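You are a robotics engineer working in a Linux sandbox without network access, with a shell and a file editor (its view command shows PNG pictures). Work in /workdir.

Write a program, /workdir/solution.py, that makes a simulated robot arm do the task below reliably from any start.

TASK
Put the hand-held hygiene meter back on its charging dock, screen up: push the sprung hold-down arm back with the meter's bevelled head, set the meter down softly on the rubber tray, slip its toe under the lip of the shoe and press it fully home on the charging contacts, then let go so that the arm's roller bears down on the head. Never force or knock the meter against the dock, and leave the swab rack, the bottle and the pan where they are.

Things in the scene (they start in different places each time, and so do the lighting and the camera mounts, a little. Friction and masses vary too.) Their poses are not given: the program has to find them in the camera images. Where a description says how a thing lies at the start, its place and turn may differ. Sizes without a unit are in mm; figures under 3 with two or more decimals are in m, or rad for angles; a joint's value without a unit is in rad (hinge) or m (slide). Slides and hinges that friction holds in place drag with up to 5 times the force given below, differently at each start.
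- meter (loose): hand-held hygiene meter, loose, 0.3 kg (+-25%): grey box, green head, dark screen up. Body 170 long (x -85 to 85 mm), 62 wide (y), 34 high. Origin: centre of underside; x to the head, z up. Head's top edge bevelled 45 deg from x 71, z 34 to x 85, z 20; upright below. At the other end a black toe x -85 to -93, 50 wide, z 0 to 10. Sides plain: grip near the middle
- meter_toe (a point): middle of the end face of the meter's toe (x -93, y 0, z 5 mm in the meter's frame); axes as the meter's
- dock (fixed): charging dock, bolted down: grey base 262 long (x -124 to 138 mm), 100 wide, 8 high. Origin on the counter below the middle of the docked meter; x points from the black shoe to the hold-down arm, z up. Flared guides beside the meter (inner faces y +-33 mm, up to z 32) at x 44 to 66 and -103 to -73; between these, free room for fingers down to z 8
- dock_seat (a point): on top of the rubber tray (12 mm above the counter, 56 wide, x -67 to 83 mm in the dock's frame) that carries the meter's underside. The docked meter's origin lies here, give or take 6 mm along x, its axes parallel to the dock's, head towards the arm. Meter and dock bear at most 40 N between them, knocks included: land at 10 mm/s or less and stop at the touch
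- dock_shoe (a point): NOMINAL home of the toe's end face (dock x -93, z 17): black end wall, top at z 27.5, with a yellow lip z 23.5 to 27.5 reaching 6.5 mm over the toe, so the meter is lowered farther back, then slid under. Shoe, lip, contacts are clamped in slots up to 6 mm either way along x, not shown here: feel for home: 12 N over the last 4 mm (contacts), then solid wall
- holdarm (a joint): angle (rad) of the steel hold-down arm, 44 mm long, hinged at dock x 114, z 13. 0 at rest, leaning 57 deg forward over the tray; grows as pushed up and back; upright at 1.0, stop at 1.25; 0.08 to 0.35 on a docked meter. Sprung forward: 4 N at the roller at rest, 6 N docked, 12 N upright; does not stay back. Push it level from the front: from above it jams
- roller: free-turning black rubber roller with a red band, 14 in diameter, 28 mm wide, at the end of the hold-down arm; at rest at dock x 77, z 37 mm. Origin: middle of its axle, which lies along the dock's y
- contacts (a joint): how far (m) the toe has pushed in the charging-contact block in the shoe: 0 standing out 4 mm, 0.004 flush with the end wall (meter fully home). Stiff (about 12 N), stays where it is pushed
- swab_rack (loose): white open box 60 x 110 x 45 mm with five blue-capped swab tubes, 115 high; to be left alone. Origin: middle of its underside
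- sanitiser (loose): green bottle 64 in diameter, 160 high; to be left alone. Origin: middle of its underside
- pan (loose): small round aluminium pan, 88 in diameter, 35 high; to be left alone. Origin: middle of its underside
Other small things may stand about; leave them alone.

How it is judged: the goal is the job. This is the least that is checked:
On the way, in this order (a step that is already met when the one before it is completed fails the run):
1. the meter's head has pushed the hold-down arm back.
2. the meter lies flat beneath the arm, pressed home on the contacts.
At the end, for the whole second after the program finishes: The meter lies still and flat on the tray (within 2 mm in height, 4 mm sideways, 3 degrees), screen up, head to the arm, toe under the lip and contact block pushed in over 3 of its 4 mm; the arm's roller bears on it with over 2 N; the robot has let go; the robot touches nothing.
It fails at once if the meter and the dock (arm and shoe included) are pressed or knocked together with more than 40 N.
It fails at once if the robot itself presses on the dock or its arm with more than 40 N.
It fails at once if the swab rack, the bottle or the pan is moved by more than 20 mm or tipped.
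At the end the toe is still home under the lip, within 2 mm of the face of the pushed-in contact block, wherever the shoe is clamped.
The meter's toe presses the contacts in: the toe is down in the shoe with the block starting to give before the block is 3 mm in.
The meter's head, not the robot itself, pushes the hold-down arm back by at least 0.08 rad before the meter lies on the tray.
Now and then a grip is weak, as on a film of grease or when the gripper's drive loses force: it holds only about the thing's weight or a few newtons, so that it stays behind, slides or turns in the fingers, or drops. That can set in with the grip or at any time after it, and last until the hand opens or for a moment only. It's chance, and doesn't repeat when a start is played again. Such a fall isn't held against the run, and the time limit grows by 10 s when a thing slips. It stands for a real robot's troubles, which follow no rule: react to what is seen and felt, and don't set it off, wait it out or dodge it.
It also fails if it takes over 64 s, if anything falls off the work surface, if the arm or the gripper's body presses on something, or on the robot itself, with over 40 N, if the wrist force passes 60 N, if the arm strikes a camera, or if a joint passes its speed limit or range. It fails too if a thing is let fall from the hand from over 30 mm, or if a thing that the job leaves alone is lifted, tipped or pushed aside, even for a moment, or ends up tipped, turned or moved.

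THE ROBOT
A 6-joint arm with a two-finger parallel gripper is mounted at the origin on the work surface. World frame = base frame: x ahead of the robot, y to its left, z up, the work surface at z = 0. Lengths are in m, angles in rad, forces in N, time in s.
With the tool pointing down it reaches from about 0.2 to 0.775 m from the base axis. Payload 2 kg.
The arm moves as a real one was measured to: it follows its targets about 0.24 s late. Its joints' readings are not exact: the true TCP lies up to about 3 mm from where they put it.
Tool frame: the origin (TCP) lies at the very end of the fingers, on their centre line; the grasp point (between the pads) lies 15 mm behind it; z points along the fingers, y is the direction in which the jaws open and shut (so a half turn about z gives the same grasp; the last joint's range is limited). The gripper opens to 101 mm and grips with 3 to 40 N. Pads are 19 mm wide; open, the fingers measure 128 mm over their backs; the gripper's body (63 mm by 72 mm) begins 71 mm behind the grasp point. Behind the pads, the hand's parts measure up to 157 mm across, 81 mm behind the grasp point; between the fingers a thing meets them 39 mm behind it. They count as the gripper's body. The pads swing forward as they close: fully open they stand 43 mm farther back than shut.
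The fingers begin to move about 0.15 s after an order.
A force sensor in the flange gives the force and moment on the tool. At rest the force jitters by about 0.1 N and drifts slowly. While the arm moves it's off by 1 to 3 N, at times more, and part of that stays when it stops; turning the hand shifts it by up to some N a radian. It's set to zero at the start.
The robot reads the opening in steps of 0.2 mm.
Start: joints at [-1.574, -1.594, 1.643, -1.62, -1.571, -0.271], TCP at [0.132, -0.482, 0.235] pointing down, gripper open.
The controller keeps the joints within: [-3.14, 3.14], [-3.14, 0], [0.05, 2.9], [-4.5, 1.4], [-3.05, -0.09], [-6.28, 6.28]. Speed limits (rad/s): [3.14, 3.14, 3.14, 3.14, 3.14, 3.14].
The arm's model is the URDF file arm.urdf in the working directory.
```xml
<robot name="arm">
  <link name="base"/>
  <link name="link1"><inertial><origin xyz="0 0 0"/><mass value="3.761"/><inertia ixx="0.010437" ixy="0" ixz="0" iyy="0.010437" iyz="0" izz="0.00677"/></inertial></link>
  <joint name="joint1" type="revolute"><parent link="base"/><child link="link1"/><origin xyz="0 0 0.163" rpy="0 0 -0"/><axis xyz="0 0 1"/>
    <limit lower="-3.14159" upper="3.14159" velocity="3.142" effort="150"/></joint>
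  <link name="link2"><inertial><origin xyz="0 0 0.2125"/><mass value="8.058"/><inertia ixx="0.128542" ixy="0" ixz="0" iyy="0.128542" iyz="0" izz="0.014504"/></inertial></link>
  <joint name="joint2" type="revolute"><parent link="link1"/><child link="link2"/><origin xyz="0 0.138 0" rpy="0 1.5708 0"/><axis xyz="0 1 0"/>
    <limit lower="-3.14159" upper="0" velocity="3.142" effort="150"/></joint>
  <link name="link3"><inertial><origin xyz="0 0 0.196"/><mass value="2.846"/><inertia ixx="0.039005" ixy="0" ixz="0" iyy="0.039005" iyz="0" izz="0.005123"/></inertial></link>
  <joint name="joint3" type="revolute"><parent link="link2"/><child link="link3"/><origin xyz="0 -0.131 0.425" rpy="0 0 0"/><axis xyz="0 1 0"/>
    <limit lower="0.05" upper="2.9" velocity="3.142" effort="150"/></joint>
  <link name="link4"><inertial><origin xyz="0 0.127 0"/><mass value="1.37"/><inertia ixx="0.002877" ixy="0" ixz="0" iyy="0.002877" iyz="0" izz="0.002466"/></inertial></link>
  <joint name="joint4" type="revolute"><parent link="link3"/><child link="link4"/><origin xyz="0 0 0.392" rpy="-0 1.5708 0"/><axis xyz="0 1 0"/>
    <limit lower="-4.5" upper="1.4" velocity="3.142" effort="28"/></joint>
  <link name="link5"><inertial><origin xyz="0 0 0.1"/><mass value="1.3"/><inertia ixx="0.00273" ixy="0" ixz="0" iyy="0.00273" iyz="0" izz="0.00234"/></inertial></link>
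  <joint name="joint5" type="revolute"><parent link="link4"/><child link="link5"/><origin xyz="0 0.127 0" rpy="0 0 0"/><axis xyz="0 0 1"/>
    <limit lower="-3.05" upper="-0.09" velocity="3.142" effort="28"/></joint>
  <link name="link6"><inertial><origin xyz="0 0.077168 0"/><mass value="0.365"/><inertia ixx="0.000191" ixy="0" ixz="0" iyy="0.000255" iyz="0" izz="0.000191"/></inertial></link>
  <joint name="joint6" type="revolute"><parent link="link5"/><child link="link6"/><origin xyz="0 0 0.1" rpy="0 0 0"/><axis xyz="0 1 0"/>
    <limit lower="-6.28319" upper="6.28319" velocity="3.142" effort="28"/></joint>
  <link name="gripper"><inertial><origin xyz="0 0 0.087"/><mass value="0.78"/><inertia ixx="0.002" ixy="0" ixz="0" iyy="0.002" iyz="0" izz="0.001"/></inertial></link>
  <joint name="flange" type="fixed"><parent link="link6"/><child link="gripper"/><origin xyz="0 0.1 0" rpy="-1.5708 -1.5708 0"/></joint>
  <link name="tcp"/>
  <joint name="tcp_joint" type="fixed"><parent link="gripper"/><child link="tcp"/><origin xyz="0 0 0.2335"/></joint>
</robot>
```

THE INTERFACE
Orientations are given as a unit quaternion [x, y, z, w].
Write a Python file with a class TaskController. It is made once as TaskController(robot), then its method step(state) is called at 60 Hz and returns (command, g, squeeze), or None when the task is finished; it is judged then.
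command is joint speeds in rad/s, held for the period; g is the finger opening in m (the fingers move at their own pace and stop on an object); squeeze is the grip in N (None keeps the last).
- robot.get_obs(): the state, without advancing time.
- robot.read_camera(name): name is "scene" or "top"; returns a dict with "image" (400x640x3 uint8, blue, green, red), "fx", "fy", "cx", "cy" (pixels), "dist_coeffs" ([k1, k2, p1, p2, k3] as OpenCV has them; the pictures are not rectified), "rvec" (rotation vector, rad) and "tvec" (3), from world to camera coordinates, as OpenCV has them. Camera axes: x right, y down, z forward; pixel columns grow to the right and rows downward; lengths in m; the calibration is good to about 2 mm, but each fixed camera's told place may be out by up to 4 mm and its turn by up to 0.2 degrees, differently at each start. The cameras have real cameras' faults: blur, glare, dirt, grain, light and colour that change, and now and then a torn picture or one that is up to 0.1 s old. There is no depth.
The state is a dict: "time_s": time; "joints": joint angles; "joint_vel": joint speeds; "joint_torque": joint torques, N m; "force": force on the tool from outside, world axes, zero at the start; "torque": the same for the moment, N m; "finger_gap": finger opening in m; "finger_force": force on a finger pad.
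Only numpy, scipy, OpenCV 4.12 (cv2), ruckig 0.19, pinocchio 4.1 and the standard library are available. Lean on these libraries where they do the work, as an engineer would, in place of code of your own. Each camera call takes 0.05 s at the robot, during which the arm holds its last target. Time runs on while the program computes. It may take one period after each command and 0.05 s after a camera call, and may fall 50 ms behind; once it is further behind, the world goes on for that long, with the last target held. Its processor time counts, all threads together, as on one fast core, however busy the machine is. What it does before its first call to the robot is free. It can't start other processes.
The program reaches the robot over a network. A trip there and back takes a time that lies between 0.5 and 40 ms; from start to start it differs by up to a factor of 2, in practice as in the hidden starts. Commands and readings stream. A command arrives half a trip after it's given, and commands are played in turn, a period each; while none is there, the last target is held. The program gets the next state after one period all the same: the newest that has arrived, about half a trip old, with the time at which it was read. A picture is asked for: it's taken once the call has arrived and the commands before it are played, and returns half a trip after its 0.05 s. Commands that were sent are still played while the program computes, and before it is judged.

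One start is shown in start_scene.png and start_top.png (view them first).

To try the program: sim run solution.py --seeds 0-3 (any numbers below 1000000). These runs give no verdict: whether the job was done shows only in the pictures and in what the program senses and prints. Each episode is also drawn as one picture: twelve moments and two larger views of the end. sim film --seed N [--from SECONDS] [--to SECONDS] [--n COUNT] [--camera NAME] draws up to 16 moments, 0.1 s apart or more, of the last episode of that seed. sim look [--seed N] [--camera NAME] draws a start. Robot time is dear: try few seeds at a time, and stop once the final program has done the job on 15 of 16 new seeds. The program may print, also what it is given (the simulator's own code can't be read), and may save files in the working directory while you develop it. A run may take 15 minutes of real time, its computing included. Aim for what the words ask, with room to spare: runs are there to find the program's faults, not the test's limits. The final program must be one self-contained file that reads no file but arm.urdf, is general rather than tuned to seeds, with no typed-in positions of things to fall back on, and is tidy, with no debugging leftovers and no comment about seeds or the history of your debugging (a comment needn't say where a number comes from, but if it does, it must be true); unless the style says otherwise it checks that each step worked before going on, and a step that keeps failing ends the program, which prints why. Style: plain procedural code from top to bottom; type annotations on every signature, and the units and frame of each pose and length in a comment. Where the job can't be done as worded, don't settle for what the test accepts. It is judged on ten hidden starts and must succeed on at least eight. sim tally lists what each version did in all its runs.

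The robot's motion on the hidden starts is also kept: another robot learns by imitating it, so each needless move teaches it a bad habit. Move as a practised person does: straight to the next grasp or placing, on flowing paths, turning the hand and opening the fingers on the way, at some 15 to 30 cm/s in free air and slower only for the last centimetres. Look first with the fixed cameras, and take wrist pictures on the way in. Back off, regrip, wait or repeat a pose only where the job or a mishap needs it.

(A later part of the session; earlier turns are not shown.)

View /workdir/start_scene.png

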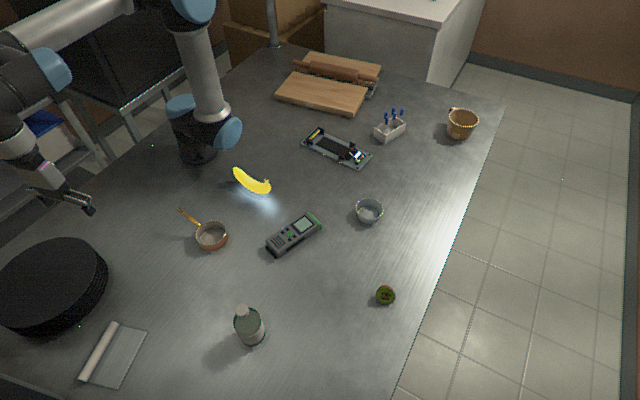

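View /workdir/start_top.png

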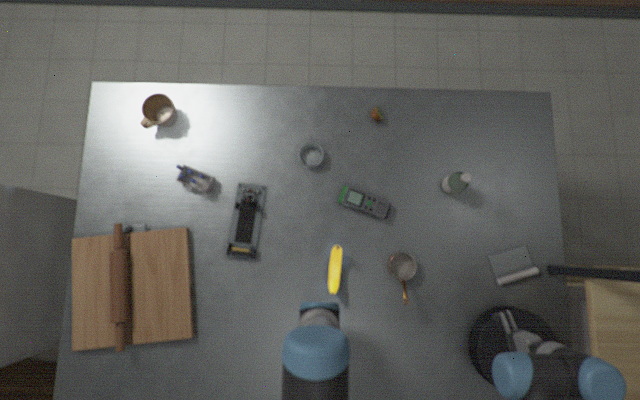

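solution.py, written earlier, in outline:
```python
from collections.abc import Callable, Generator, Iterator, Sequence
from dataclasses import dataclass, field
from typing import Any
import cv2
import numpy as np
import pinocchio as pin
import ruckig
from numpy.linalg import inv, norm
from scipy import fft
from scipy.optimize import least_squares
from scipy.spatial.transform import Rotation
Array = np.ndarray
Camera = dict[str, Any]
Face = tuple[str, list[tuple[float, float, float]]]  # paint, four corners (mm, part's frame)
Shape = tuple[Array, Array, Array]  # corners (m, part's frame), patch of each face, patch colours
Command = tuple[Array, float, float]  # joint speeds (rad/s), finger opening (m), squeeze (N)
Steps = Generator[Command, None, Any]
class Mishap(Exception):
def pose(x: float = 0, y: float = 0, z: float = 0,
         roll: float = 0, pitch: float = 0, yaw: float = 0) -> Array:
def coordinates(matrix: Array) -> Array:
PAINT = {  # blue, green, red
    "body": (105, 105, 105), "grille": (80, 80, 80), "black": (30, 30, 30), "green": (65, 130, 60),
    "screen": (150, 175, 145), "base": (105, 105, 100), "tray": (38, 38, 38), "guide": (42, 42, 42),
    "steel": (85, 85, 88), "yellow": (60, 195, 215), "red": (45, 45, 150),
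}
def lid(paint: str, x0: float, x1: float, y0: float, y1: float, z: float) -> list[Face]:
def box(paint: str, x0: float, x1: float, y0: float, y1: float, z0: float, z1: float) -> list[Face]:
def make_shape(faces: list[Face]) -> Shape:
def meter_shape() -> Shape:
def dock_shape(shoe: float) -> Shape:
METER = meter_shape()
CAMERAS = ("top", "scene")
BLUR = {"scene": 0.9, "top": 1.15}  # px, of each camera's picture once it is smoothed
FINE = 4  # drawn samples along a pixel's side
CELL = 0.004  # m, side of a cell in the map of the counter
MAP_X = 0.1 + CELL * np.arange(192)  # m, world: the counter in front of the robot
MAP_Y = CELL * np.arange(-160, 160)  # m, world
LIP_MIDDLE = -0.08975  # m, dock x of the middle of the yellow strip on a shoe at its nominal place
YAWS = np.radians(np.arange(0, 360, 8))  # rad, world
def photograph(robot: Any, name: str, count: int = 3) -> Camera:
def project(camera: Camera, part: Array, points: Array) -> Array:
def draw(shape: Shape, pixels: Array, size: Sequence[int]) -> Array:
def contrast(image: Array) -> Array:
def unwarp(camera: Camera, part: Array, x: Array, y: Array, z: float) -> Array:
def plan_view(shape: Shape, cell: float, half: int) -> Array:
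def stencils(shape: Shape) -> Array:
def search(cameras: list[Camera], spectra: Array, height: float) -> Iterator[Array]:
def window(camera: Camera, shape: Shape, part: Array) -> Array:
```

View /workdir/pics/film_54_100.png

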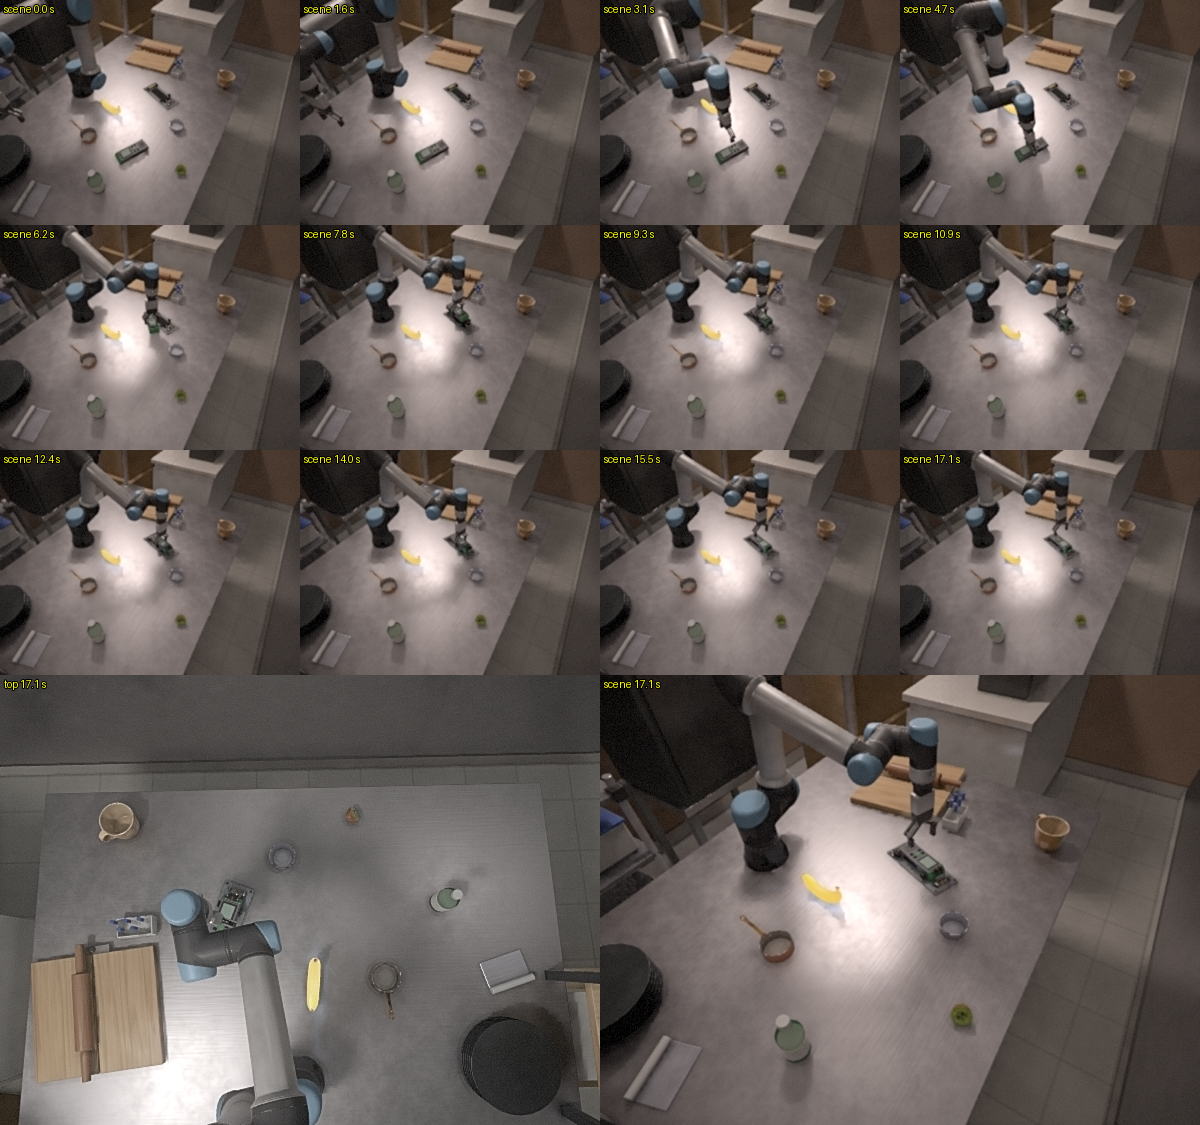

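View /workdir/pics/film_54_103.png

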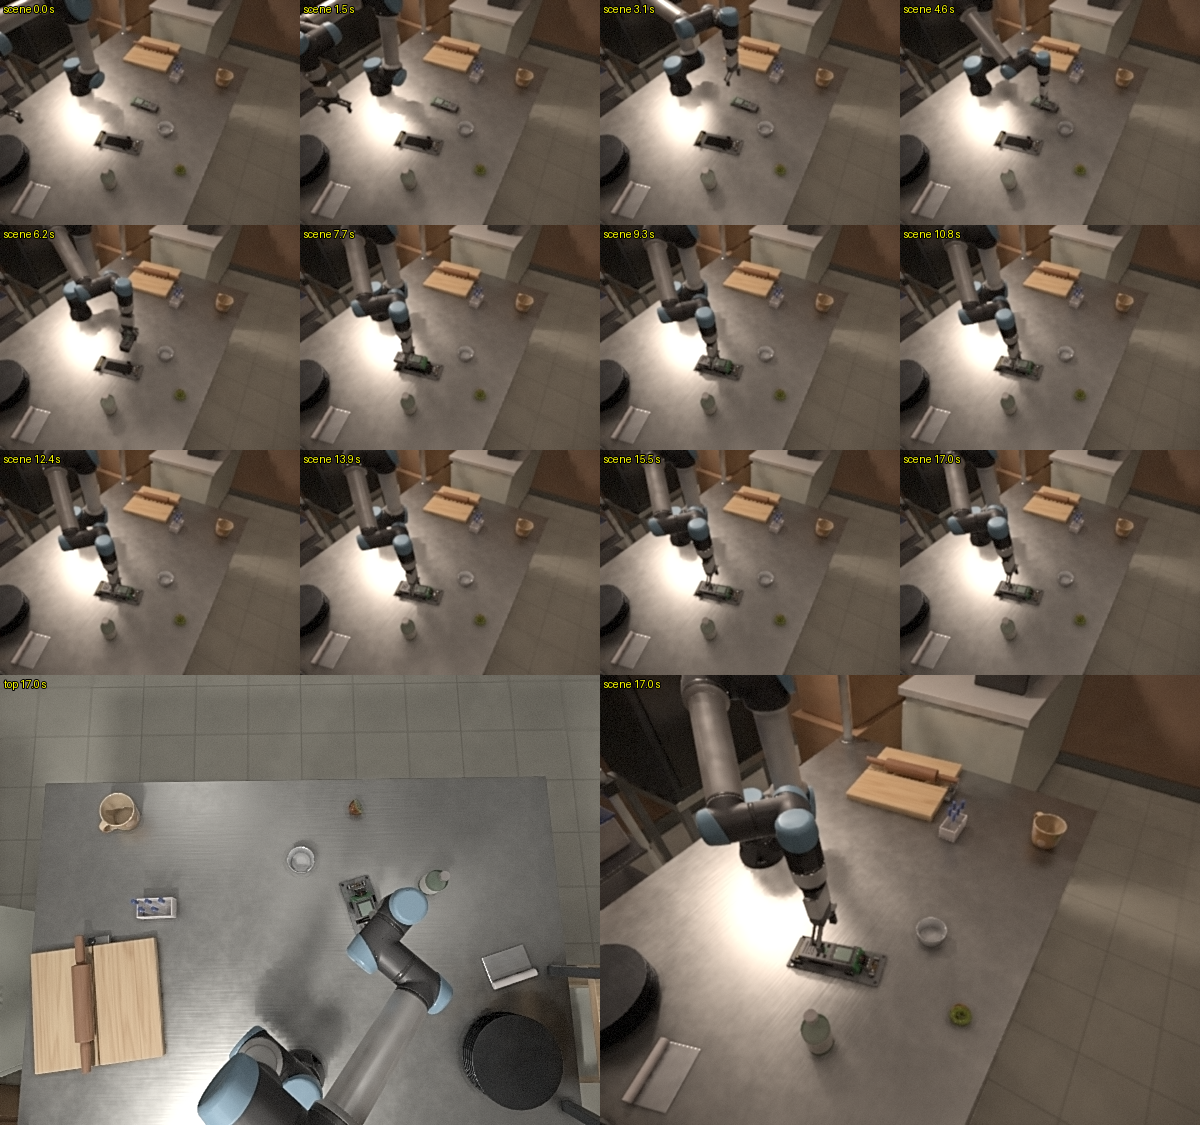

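```bash
cd /workdir && sim run solution.py --seeds 104-109
```

```text
seed 104: ran (16.17 s, 0.36 s of it while the program computed)
  peaks (forces smoothed over 0.04 s; joint_speed as a share of its limit): {'wrist_N': 19.34, 'joint_speed': 0.56}
  printed:
    The meter is docked.
seed 105: ran (16.72 s, 0.42 s of it while the program computed)
  peaks (forces smoothed over 0.04 s; joint_speed as a share of its limit): {'wrist_N': 19.67, 'joint_speed': 0.22}
  printed:
    The meter is docked.
seed 106: ran (17.43 s, 0.47 s of it while the program computed)
  peaks (forces smoothed over 0.04 s; joint_speed as a share of its limit): {'wrist_N': 20.05, 'joint_speed': 0.28}
  printed:
    The meter is docked.
seed 107: ran (16.82 s, 0.34 s of it while the program computed)
  peaks (forces smoothed over 0.04 s; joint_speed as a share of its limit): {'wrist_N': 19.87, 'joint_speed': 0.22}
  printed:
    The meter is docked.
seed 108: ran (16.63 s, 0.27 s of it while the program computed)
  peaks (forces smoothed over 0.04 s; joint_speed as a share of its limit): {'wrist_N': 19.93, 'joint_speed': 0.41}
  printed:
    The meter is docked.
seed 109: ran (18.77 s, 0.44 s of it while the program computed)
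  peaks (forces smoothed over 0.04 s; joint_speed as a share of its limit): {'wrist_N': 19.03, 'joint_speed': 0.35}
  printed:
    The meter is docked.
seed 104 drawn, picture: /workdir/pics/film_60_104.png
seed 105 drawn, picture: /workdir/pics/film_60_105.png
seed 106 drawn, picture: /workdir/pics/film_60_106.png
seed 107 drawn, picture: /workdir/pics/film_60_107.png
seed 108 drawn, picture: /workdir/pics/film_60_108.png
seed 109 drawn, picture: /workdir/pics/film_60_109.png
6 run
```

```bash
cd /workdir && sim run solution.py --seeds 110-115
```

```text
seed 110: ran (17.72 s, 0.42 s of it while the program computed)
  peaks (forces smoothed over 0.04 s; joint_speed as a share of its limit): {'wrist_N': 19.93, 'joint_speed': 0.63}
  printed:
    The meter is docked.
seed 111: ran (17.02 s, 0.39 s of it while the program computed)
  peaks (forces smoothed over 0.04 s; joint_speed as a share of its limit): {'wrist_N': 21.64, 'joint_speed': 0.25}
  printed:
    The meter is docked.
seed 112: ran (16.77 s, 0.57 s of it while the program computed)
  peaks (forces smoothed over 0.04 s; joint_speed as a share of its limit): {'wrist_N': 19.37, 'joint_speed': 0.24}
  printed:
    The meter is docked.
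seed 113: ran (16.47 s, 0.31 s of it while the program computed)
  peaks (forces smoothed over 0.04 s; joint_speed as a share of its limit): {'wrist_N': 21.05, 'joint_speed': 0.6}
  printed:
    The meter is docked.
seed 114: ran (17.46 s, 0.3 s of it while the program computed)
  peaks (forces smoothed over 0.04 s; joint_speed as a share of its limit): {'wrist_N': 19.21, 'joint_speed': 0.62}
  printed:
    The meter is docked.
seed 115: ran (17.85 s, 0.43 s of it while the program computed)
  peaks (forces smoothed over 0.04 s; joint_speed as a share of its limit): {'wrist_N': 19.1, 'joint_speed': 0.34}
  printed:
    The meter is docked.
seed 110 drawn, picture: /workdir/pics/film_66_110.png
seed 111 drawn, picture: /workdir/pics/film_66_111.png
seed 112 drawn, picture: /workdir/pics/film_66_112.png
seed 113 drawn, picture: /workdir/pics/film_66_113.png
seed 114 drawn, picture: /workdir/pics/film_66_114.png
seed 115 drawn, picture: /workdir/pics/film_66_115.png
6 run
```

```bash
cd /workdir && python - <<'E'
import cv2,glob,numpy as np
fs=[sorted(glob.glob(f'pics/film_*_{s}.png'))[-1] for s in range(100,116)]
for k in range(2):
    t=[]
    for s,f in zip(range(100+8*k,108+8*k),fs[8*k:8*k+8]):
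        im=cv2.imread(f)
        a=cv2.resize(im[0:225,0:300][40:210,70:250],None,fx=2,fy=2,interpolation=cv2.INTER_CUBIC)
        b=im[675:,600:][80:420,140:500]
        c=np.hstack([a,b]); cv2.putText(c,str(s),(5,20),0,0.7,(0,255,255),2); t.append(c)
    cv2.imwrite(f'/tmp/m{k}.png',np.vstack([np.hstack(t[i:i+2]) for i in range(0,8,2)]))
E
sim tally | tail -25; cat dev.py; cat t11.py; ls data | head -80
```

View /tmp/m0.png

View /tmp/m1.png

```text
versions 1-2: 18 runs
version 3, probe.py: 1 runs, on seeds 1; peak wrist force 19 N, highest fall 0 mm, largest shift of a thing to be left alone 0 mm
version 4, probe.py: 3 runs, on seeds 1-2; peak wrist force 26 N, highest fall 0 mm, largest shift of a thing to be left alone 0 mm
version 5, probe.py: 4 runs, on seeds 3-6; peak wrist force 30 N, highest fall 0 mm, largest shift of a thing to be left alone 0 mm
version 6, probe.py: 4 runs, on seeds 3-5,11; peak wrist force 40 N, highest fall 0 mm, largest shift of a thing to be left alone 0 mm
version 7, probe.py: 5 runs, on seeds 4,7-10; peak wrist force 29 N, highest fall 1 mm, largest shift of a thing to be left alone 0 mm
version 8, probe.py: 6 runs, on seeds 0,9,12-15; peak wrist force 21 N, highest fall 16 mm, largest shift of a thing to be left alone 0 mm
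version 9, probe.py: 5 runs, on seeds 0,16-19; peak wrist force 22 N, highest fall 0 mm, largest shift of a thing to be left alone 0 mm
version 10, probe.py: 1 runs, on seeds 20; peak wrist force 21 N, highest fall 36 mm, largest shift of a thing to be left alone 155 mm
version 11, probe.py: 1 runs, on seeds 21; peak wrist force 6 N, highest fall 68 mm, largest shift of a thing to be left alone 0 mm
version 12, probe.py: 1 runs, on seeds 22; peak wrist force 20 N, highest fall 33 mm, largest shift of a thing to be left alone 2 mm
version 13, probe.py: 1 runs, on seeds 23; peak wrist force 29 N, highest fall 41 mm, largest shift of a thing to be left alone 0 mm
version 14, solution.py as it stands: 16 runs, on seeds 100-115; peak wrist force 22 N, highest fall 0 mm, largest shift of a thing to be left alone 0 mm


import pickle,time
np.set_printoptions(suppress=True,linewidth=200,precision=2)
LOG=[];EX={};PICS=[]
_photo=photograph
def photograph(*a,**k):
    c=_photo(*a,**k);PICS.append((len(LOG),dict(c,image=c['image'].astype(np.float16))));return c
_TC=TaskController
class TaskController(_TC):
    def step(s,st):
        try: c=_TC.step(s,st)
        except Exception:
            import traceback;traceback.print_exc(file=__import__('sys').stdout);c=None
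        g=s.steps;names=[];hold=None
        while g is not None and g.gi_frame is not None:
            names.append(g.gi_code.co_name);hold=g.gi_frame.f_locals.get('hold',hold);g=g.gi_yieldfrom
        names=[n for n in names if n not in('job','insert','sink','close_gently_','steer','wait','travel','settle','resting_wrench')]
        ph=names[0] if names else 'job'
        h=None if hold is None else (hold.frame,hold.grip.copy(),hold.tare[0].copy(),hold.target.copy())
        LOG.append((ph,st,tool_pose(s.rig,s.rig.joints),tool_pose(s.rig,st['joints']),h,s.rig.squeeze))
        if c is not None and 'TAMPER' in globals(): c=TAMPER(ph,st,c,h)
        if st['time_s']>70: c=None
        if c is None:
            fn='/workdir/data/r_%d.pkl'%(time.time()*10%1e6);pickle.dump((LOG,EX,PICS),open(fn,'wb'))
            P=[(l[0],l[1]['time_s']) for i,l in enumerate(LOG) if i==0 or l[0]!=LOG[i-1][0]]
            print(fn,' '.join('%s@%.1f'%p for p in P))
        return c
import pickle,sys
from p1 import *
SD=stencils(dock_shape(0));ims=[]
LOG,EX,PICS=pickle.load(open(sys.argv[1],'rb'));P=[(i,dict(c,image=c['image'].astype(np.float32))) for i,c in PICS]
dock,shoe,off=find_dock([P[0][1],P[1][1]],SD);print(off,shoe,[(coordinates(inv(dock)@fit_dock(c,dock)[0])*[1e3,1e3,1,1,1,57.3]).round(1) for _,c in P[:2]])
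for k,(i,c) in enumerate(P[:10]):
    c=aligned(c,off);u=project(c,dock,np.array([0,0,.02])).astype(int);lo=u-(45,45)
    A=cv2.resize(np.clip(c['image'][lo[1]:lo[1]+90,lo[0]:lo[0]+90],0,255).astype(np.uint8),None,fx=4,fy=4,interpolation=cv2.INTER_CUBIC)
    if k<2: cv2.polylines(A,np.int32((project(c,dock,dock_shape(shoe)[0][[4,9]])-lo+.5)*4),1,(255,255,0))
    ims.append(A)
ims+=[ims[0]*0]*(-len(ims)%5)
cv2.imwrite('/tmp/a.png',np.vstack([np.hstack(ims[k:k+5]) for k in range(0,len(ims),5)]))
fit_d.pkl
fit_m.pkl
probe.npy
r_215919.pkl
r_217051.pkl
r_217085.pkl
r_221656.pkl
r_221892.pkl
r_222264.pkl
r_223344.pkl
r_224822.pkl
r_224839.pkl
r_225420.pkl
r_226163.pkl
r_228821.pkl
r_228843.pkl
r_228889.pkl
r_229347.pkl
r_229413.pkl
r_232177.pkl
r_232291.pkl
r_232303.pkl
r_232854.pkl
r_233200.pkl
r_233248.pkl
r_234536.pkl
r_234560.pkl
r_234603.pkl
r_234992.pkl
r_235157.pkl
r_236145.pkl
r_237488.pkl
r_238937.pkl
r_240027.pkl
rough.pkl
s0.pkl
s1.pkl
s10.pkl
s11.pkl
s12.pkl
s13.pkl
s14.pkl
s15.pkl
s16.pkl
s2.pkl
s3.pkl
s4.pkl
s5.pkl
s6.pkl
s7.pkl
s8.pkl
s9.pkl
```

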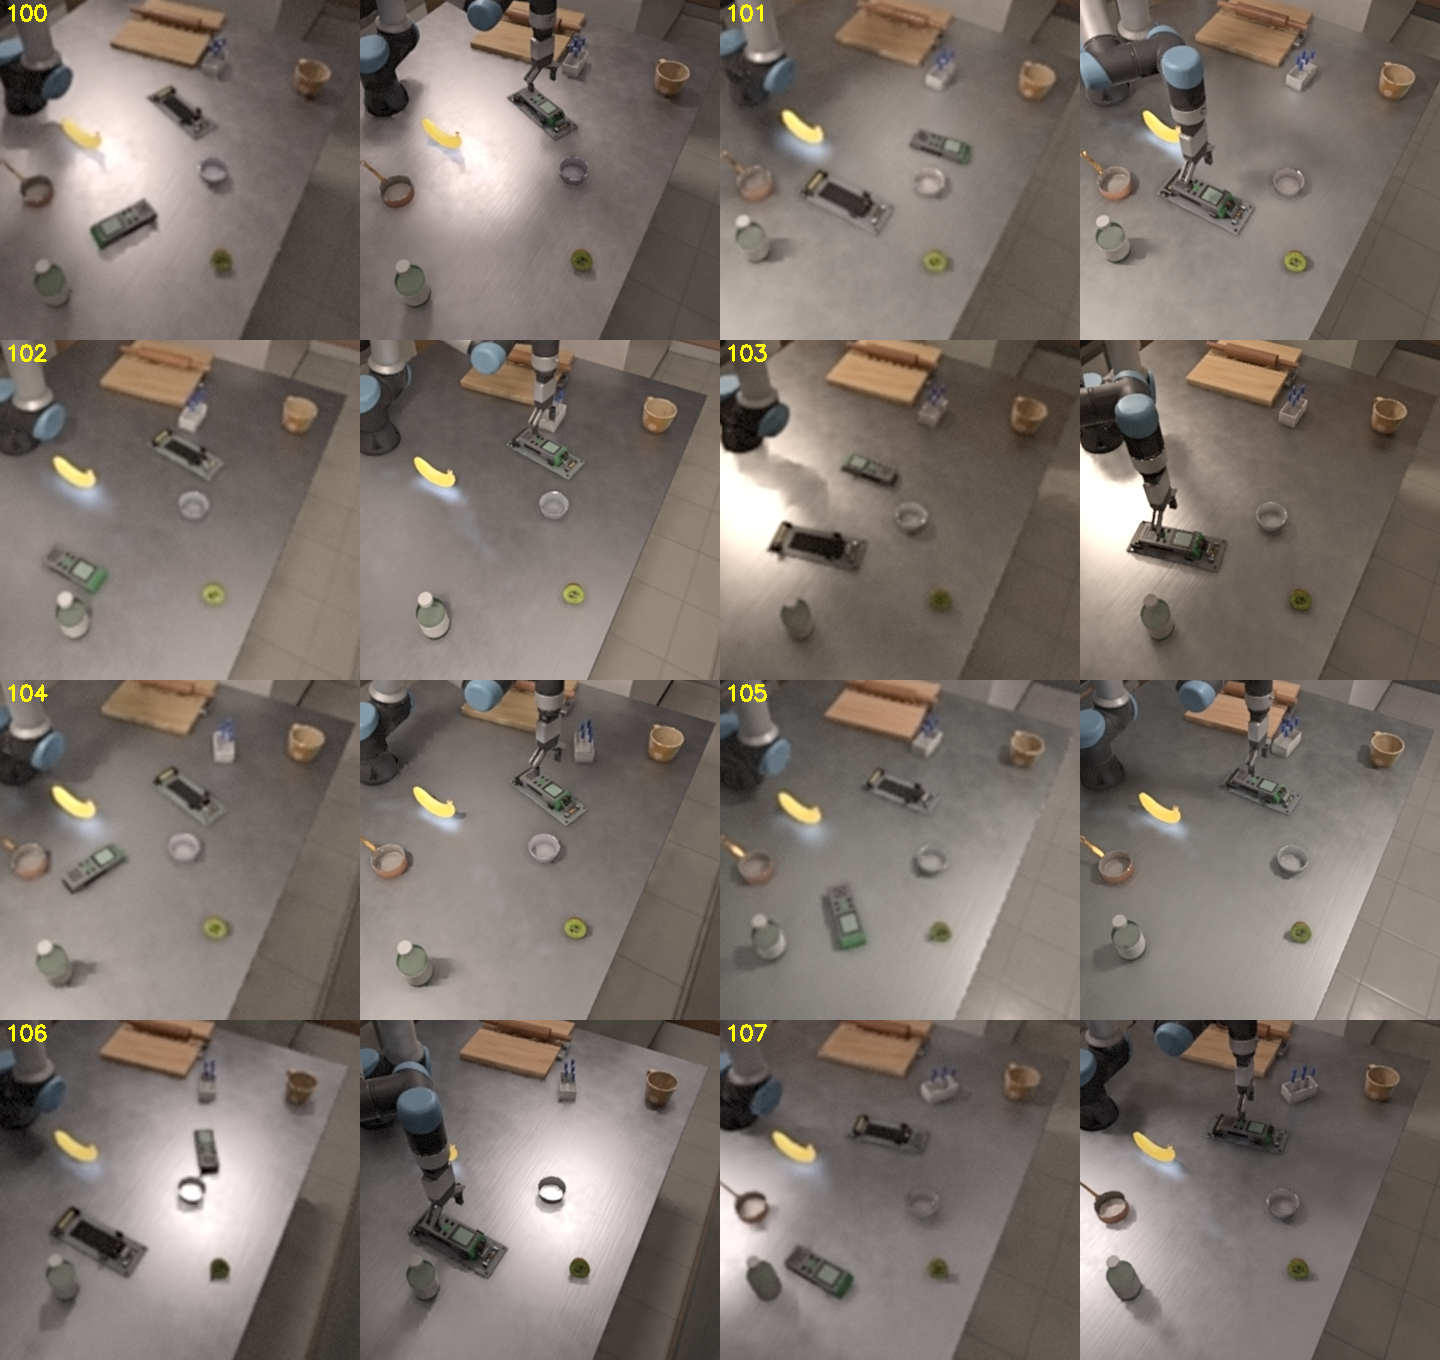

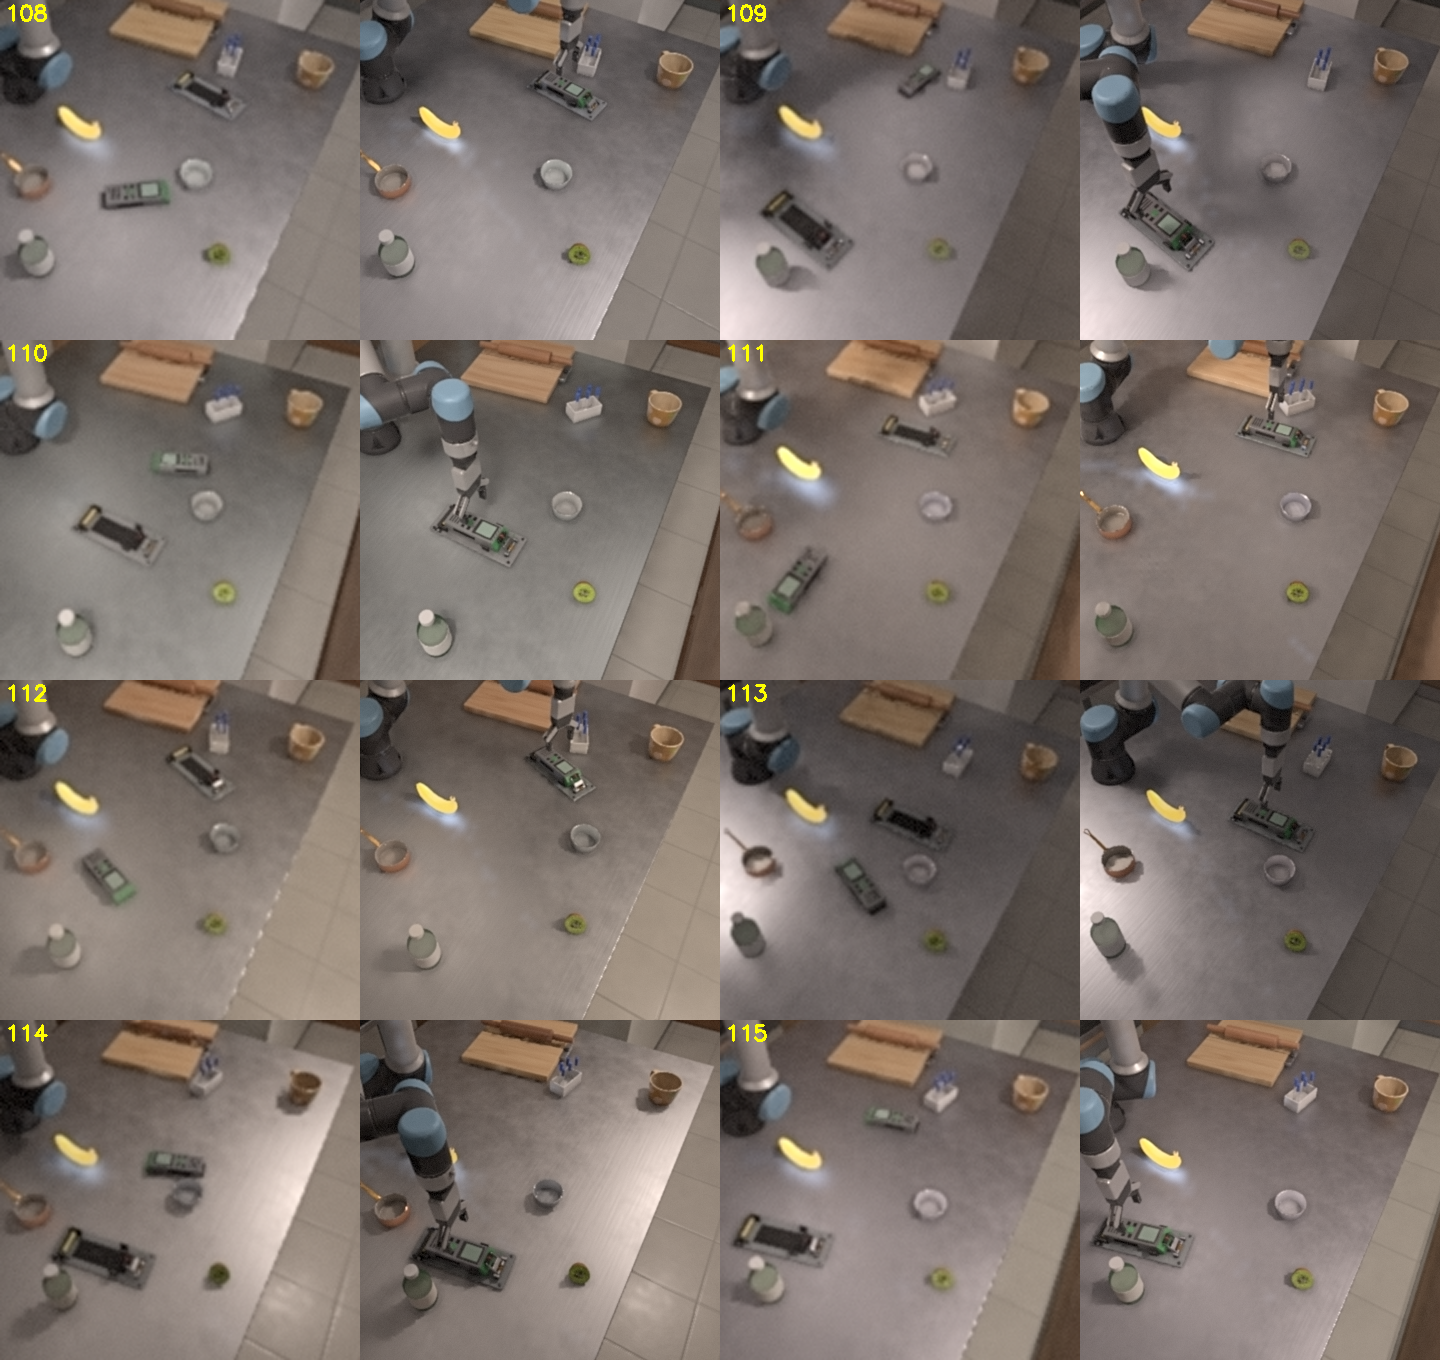

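```bash
cd /workdir && cat tamper.py; ls pics | grep -E "_2[0-3]\b|_2[0-3]\."; sim film --seed 20 --from 4 --to 10 --n 16 --camera scene; cat > t20.py <<'E'
import pickle,glob
from solution import *
np.set_printoptions(suppress=True,precision=1,linewidth=200)
SD=stencils(dock_shape(0));SM=stencils(METER)
for f in sorted(glob.glob('data/r_*.pkl')):
    try: LOG,EX,PICS=pickle.load(open(f,'rb'))
    except Exception: continue
    P=[(i,dict(c,image=c['image'].astype(np.float32))) for i,c in PICS]
    ks=[k for k in range(2,len(P)-1) if P[k][1]['name']=='top' and P[k+1][1]['name']=='scene']
    if not ks: continue
    dock,shoe,off=find_dock([P[0][1],P[1][1]],SD)
    for k in ks:
        try: m=find_meter([aligned(P[j][1],off) for j in (k,k+1)],SM,False); r=coordinates(inv(dock)@m)*[1e3,1e3,1e3,57.3,57.3,57.3]
        except Mishap as e: r=e
        print(f,'t=%.1f'%LOG[min(P[k][0],len(LOG)-1)][1]['time_s'],r)
E
python t20.py
```

```text
TS=dict(n=None);_travel=travel
def travel(rig,goal,*a):
    TS['goal']=goal;TS['rig']=rig;return _travel(rig,goal,*a)
def TAMPER(ph,st,c,h):
    if TS['n'] is None and ph=='carry':
        d=norm((tool_pose(TS['rig'],st['joints'])-TS['goal'])[:2,3])
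        if d<DIST: TS['n']=0;print('DROP at %.0f mm from hover'%(d*1e3))
    if TS['n'] is not None and TS['n']<8:
        TS['n']+=1;return c[0],.072,c[2]
    return c
film_47_20.png
film_48_21.png
film_49_22.png
film_50_23.png
picture: /workdir/pics/part_3_20.png
data/r_221892.pkl t=15.6 [10.  -0.8 13.9 -0.   0.3  0.6]
data/r_222264.pkl t=19.0 [-0.4 -0.5 13.7  0.  -0.1  0.6]
data/r_223344.pkl t=17.2 [11.5  0.1 14.7  0.   0.3  0.3]
data/r_223344.pkl t=26.6 [ 9.5  0.1 13.3 -0.  -1.   0.2]
data/r_223344.pkl t=35.5 [ 9.2  0.  13.5 -0.  -0.7  0.4]
data/r_225420.pkl t=14.5 [-26.2   0.2  22.2   0.    4.6  -0.1]
data/r_226163.pkl t=12.8 [-15.9  -0.3  22.5   0.    5.8  -0.5]
data/r_226163.pkl t=20.2 [-26.1   4.2  27.4   0.    2.   -0.7]
data/r_226163.pkl t=30.5 [-15.4   1.7  22.    0.    5.3  -0.9]
data/r_229347.pkl t=15.5 [10.  -1.3 12.4  0.  -1.1 -0.3]
data/r_233200.pkl t=14.4 [ 0.  -0.7 17.   0.   5.3  0.1]
data/r_233200.pkl t=23.2 [-24.6  -0.   20.4   0.    6.2  -1.2]
data/r_233248.pkl t=8.3 [156.3 188.9   0.    0.   -0.  103.8]
data/r_234992.pkl t=14.0 [-17.3  -0.   20.3   0.    4.9  -0.1]
data/r_236145.pkl t=9.5 [-29.6  -1.9  19.8   0.    6.4   2. ]
data/r_237488.pkl t=8.2 no meter is to be seen lying screen up
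data/r_237488.pkl t=16.2 no meter is to be seen lying screen up
data/r_237488.pkl t=23.0 no meter is to be seen lying screen up
data/r_238937.pkl t=8.6 [ 90.4 327.5   0.    0.   -0.  115.7]
data/r_238937.pkl t=15.8 [-5.  55.4 13.5 -0.   6.8 40.3]
data/r_240027.pkl t=8.1 [ 42.  -83.4   0.    0.   -0.    7.6]
```

View /workdir/pics/part_3_20.png

View /workdir/pics/film_47_20.png

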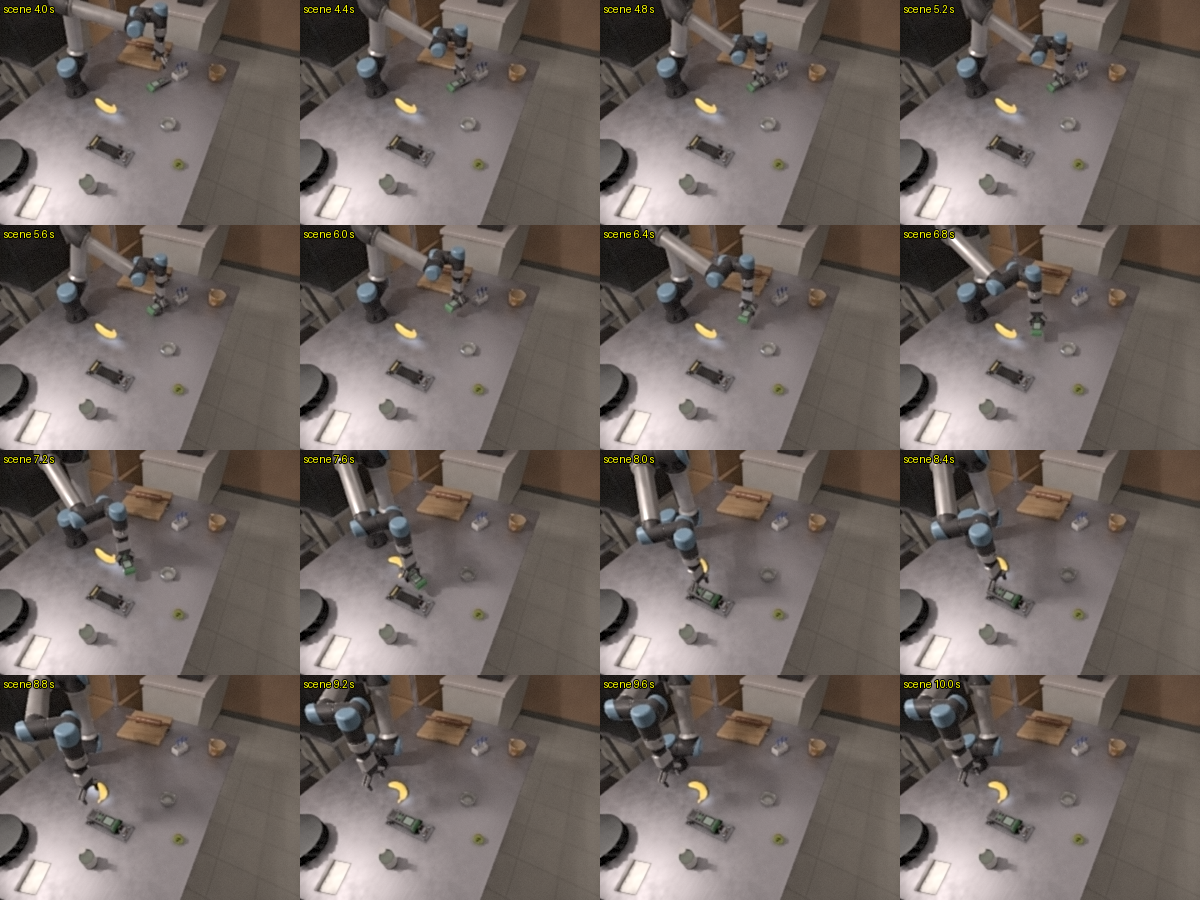

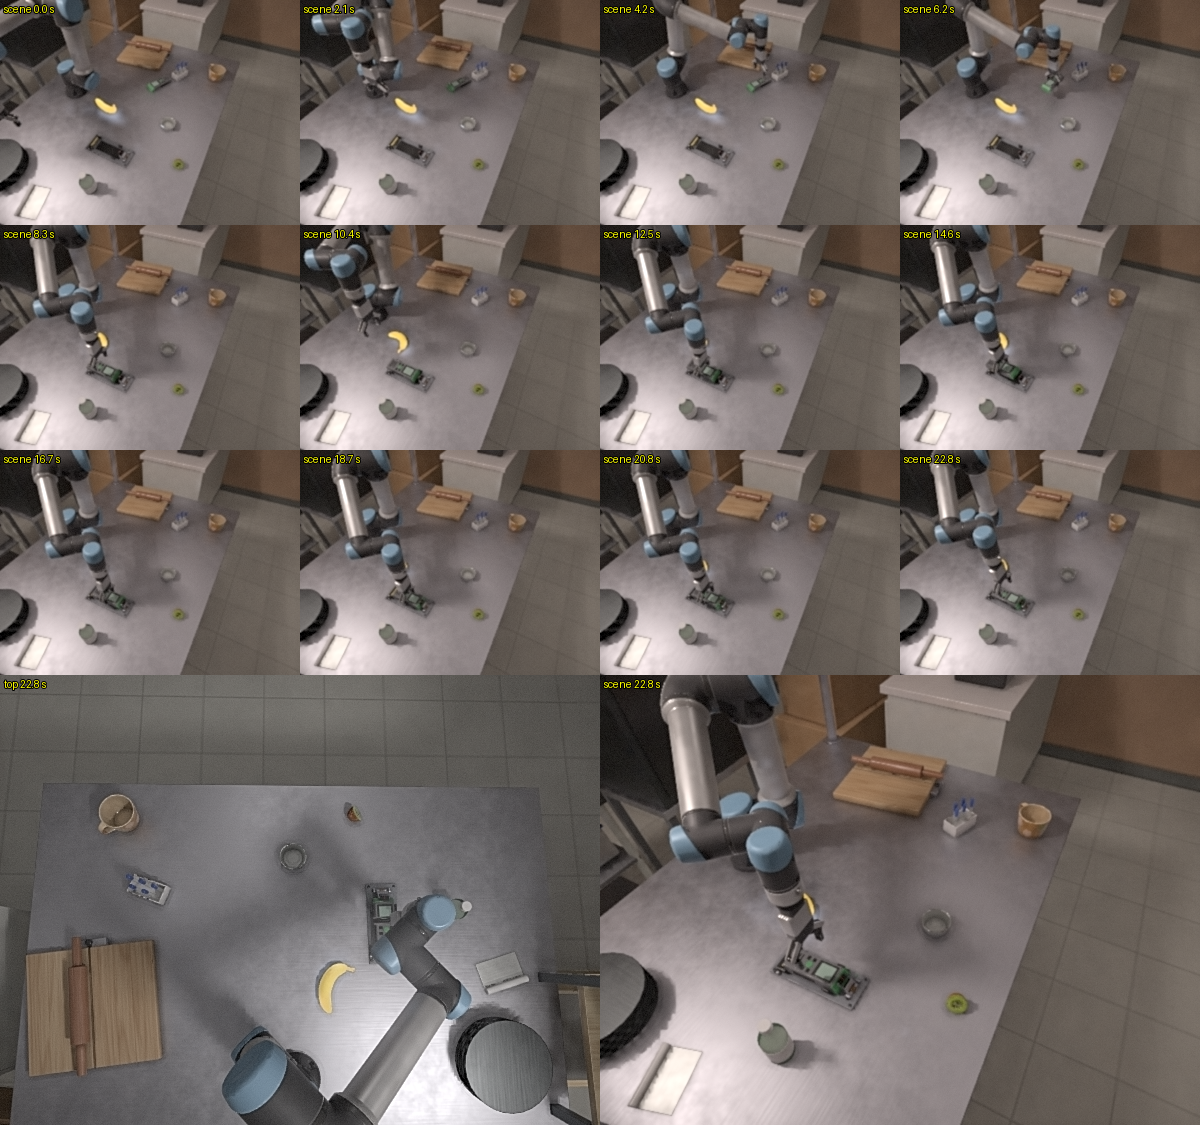

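```bash
cd /workdir && cat > t21.py <<'E'
import pickle,glob
from solution import *
np.set_printoptions(suppress=True,precision=3,linewidth=200)
SD=stencils(dock_shape(0));SM=stencils(METER)
LOG,EX,PICS=pickle.load(open('data/r_236145.pkl','rb'))
P=[dict(c,image=c['image'].astype(np.float32)) for i,c in PICS]
dock,shoe,off=find_dock(P[:2],SD); C=[aligned(c,off) for c in P[:2]]
print(coordinates(dock),coordinates(find_meter(C,SM,True)))
for c in C: print(c['name'],-c['rotation'].T@c['tvec'])
for l in LOG[::6]:
    if 6.6<l[1]['time_s']<7.9: print(l[0],'%.2f'%l[1]['time_s'],coordinates(l[3]),l[1]['force'])
x=np.arange(0.2,0.55,0.001);y=np.arange(-0.12,0.12,0.001)
rows=[]
for c in C:
    r=[]
    for z in (0.02,0.05,0.07,0.09):
        a=np.clip(unwarp(c,np.eye(4),x,y,z),0,255).astype(np.uint8).copy()
        for k in range(0,350,50): cv2.line(a,(k,0),(k,240),(255,0,0),1)
        cv2.putText(a,str(z),(3,15),0,.5,(0,0,255));r.append(a)
    rows.append(np.hstack(r))
cv2.imwrite('/tmp/a.png',np.vstack(rows))
E
python t21.py; python - <<'E'
import pickle
d=pickle.load(open('/workdir/data/s0.pkl','rb'));print(type(d), d.keys() if hasattr(d,'keys') else len(d))
E
cat t1.py
```

View /tmp/a.png

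```text
[ 0.47  -0.286  0.     0.    -0.     0.019] [ 0.49   0.307  0.     0.     0.    -2.038]
top [0.365 0.024 1.275]
scene [ 0.922 -0.656  0.96 ]
carry 6.61 [ 0.475  0.105  0.075  3.141  0.    -1.338] [ 0.235  0.594 -2.543]
carry 6.71 [ 0.473  0.075  0.075  3.141  0.    -1.235] [-1.734  1.196 -2.043]
carry 6.81 [ 0.47   0.045  0.075  3.141  0.    -1.132] [-0.814  0.704 -2.829]
carry 6.91 [ 0.468  0.016  0.075  3.141  0.    -1.028] [-0.977 -0.15  -3.257]
carry 7.01 [ 0.465 -0.014  0.075  3.141  0.    -0.925] [-1.83   0.127 -0.797]
carry 7.11 [ 0.463 -0.044  0.075  3.141  0.001 -0.822] [-2.808 -0.177 -3.662]
carry 7.21 [ 0.46  -0.074  0.075  3.141  0.001 -0.718] [-1.341 -0.236 -2.579]
carry 7.31 [ 0.458 -0.104  0.075  3.142  0.001 -0.615] [-2.819 -0.207 -3.601]
carry 7.41 [ 0.455 -0.133  0.075 -3.142  0.001 -0.511] [-2.87  -0.858 -2.139]
carry 7.51 [ 0.453 -0.163  0.075 -3.141  0.001 -0.408] [-3.458 -2.121 -1.831]
carry 7.61 [ 0.45  -0.193  0.075 -3.141  0.001 -0.305] [-3.389 -2.802 -3.692]
carry 7.71 [ 0.447 -0.222  0.075 -3.141  0.001 -0.205] [-3.617 -2.879 -2.633]
carry 7.81 [ 0.445 -0.247  0.075 -3.141  0.001 -0.119] [-3.61  -3.862 -2.883]
<class 'tuple'> 2
from p1 import *
import pickle,time,sys
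cv2.setNumThreads(1)
class R:
    def __init__(s,i): s.f=pickle.load(open(f'data/s{i}.pkl','rb'))[0]
    def read_camera(s,n):
        k=[i for i,f in enumerate(s.f) if f[0]==n][0];return s.f.pop(k)[1]
np.set_printoptions(suppress=True,linewidth=200,precision=1)
U=np.array([1e3,1e3,57.3,1e3])

SM,SD=stencils(METER),stencils(dock_shape(0))
def fm(c,m):
    p,s=fit([c],lambda p:(METER,m@pose(p[0],p[1],yaw=p[2])),[.001,.001,.015]);return m@pose(p[0],p[1],yaw=p[2]),s
def fd(c,d):
    for _ in range(2):
        sh=shoe_shift(c,d);p,s=fit([c],lambda p:(dock_shape(sh-p[0]),d@pose(p[0],p[1],yaw=p[2])),[.001,.001,.012],rounds=1);d=d@pose(p[0],p[1],yaw=p[2])
    return d,s,shoe_shift(c,d)
df=lambda a,b:(coordinates(np.linalg.inv(a)@b)[[0,1,5]]*U[:3])
wd=lambda a,b:np.r_[(b-a)[:2,3]*1e3,df(a,b)[2]]
if __name__=='__main__':
  rng=np.random.default_rng(0)
  for i in range(17):
    r=R(i);cams=[photograph(r,n) for n in('top','scene')]
    t=time.time();ms=search(cams,SM,.034);ds=search(cams,SD,.015);m=next(ms);d=next(ds);t1=time.time()-t;t=time.time()
    M=[fm(c,m) for c in cams];D=[fd(c,d) for c in cams];t2=time.time()-t
    j=lambda:pose(*rng.normal(0,.003,2),yaw=rng.normal(0,.04))
    rep=np.array([[df(a[0],f(c,a[0]@j())[0]) for _ in range(3)] for f,A in((fm,M),(fd,D)) for c,a in zip(cams,A)])
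    m=next(ms);d=next(ds)
    print(i,'%.2f %.2f'%(t1,t2),wd(M[0][0],M[1][0]),wd(D[0][0],D[1][0]),'s %.1f %.1f'%(D[0][2]*1e3,D[1][2]*1e3),*['%.2f'%f[1] for f in M+D],'| 2nd',*['%.2f'%f(c,q)[1] for f,q in((fm,m),(fd,d)) for c in cams],*abs(rep).max(1))
```

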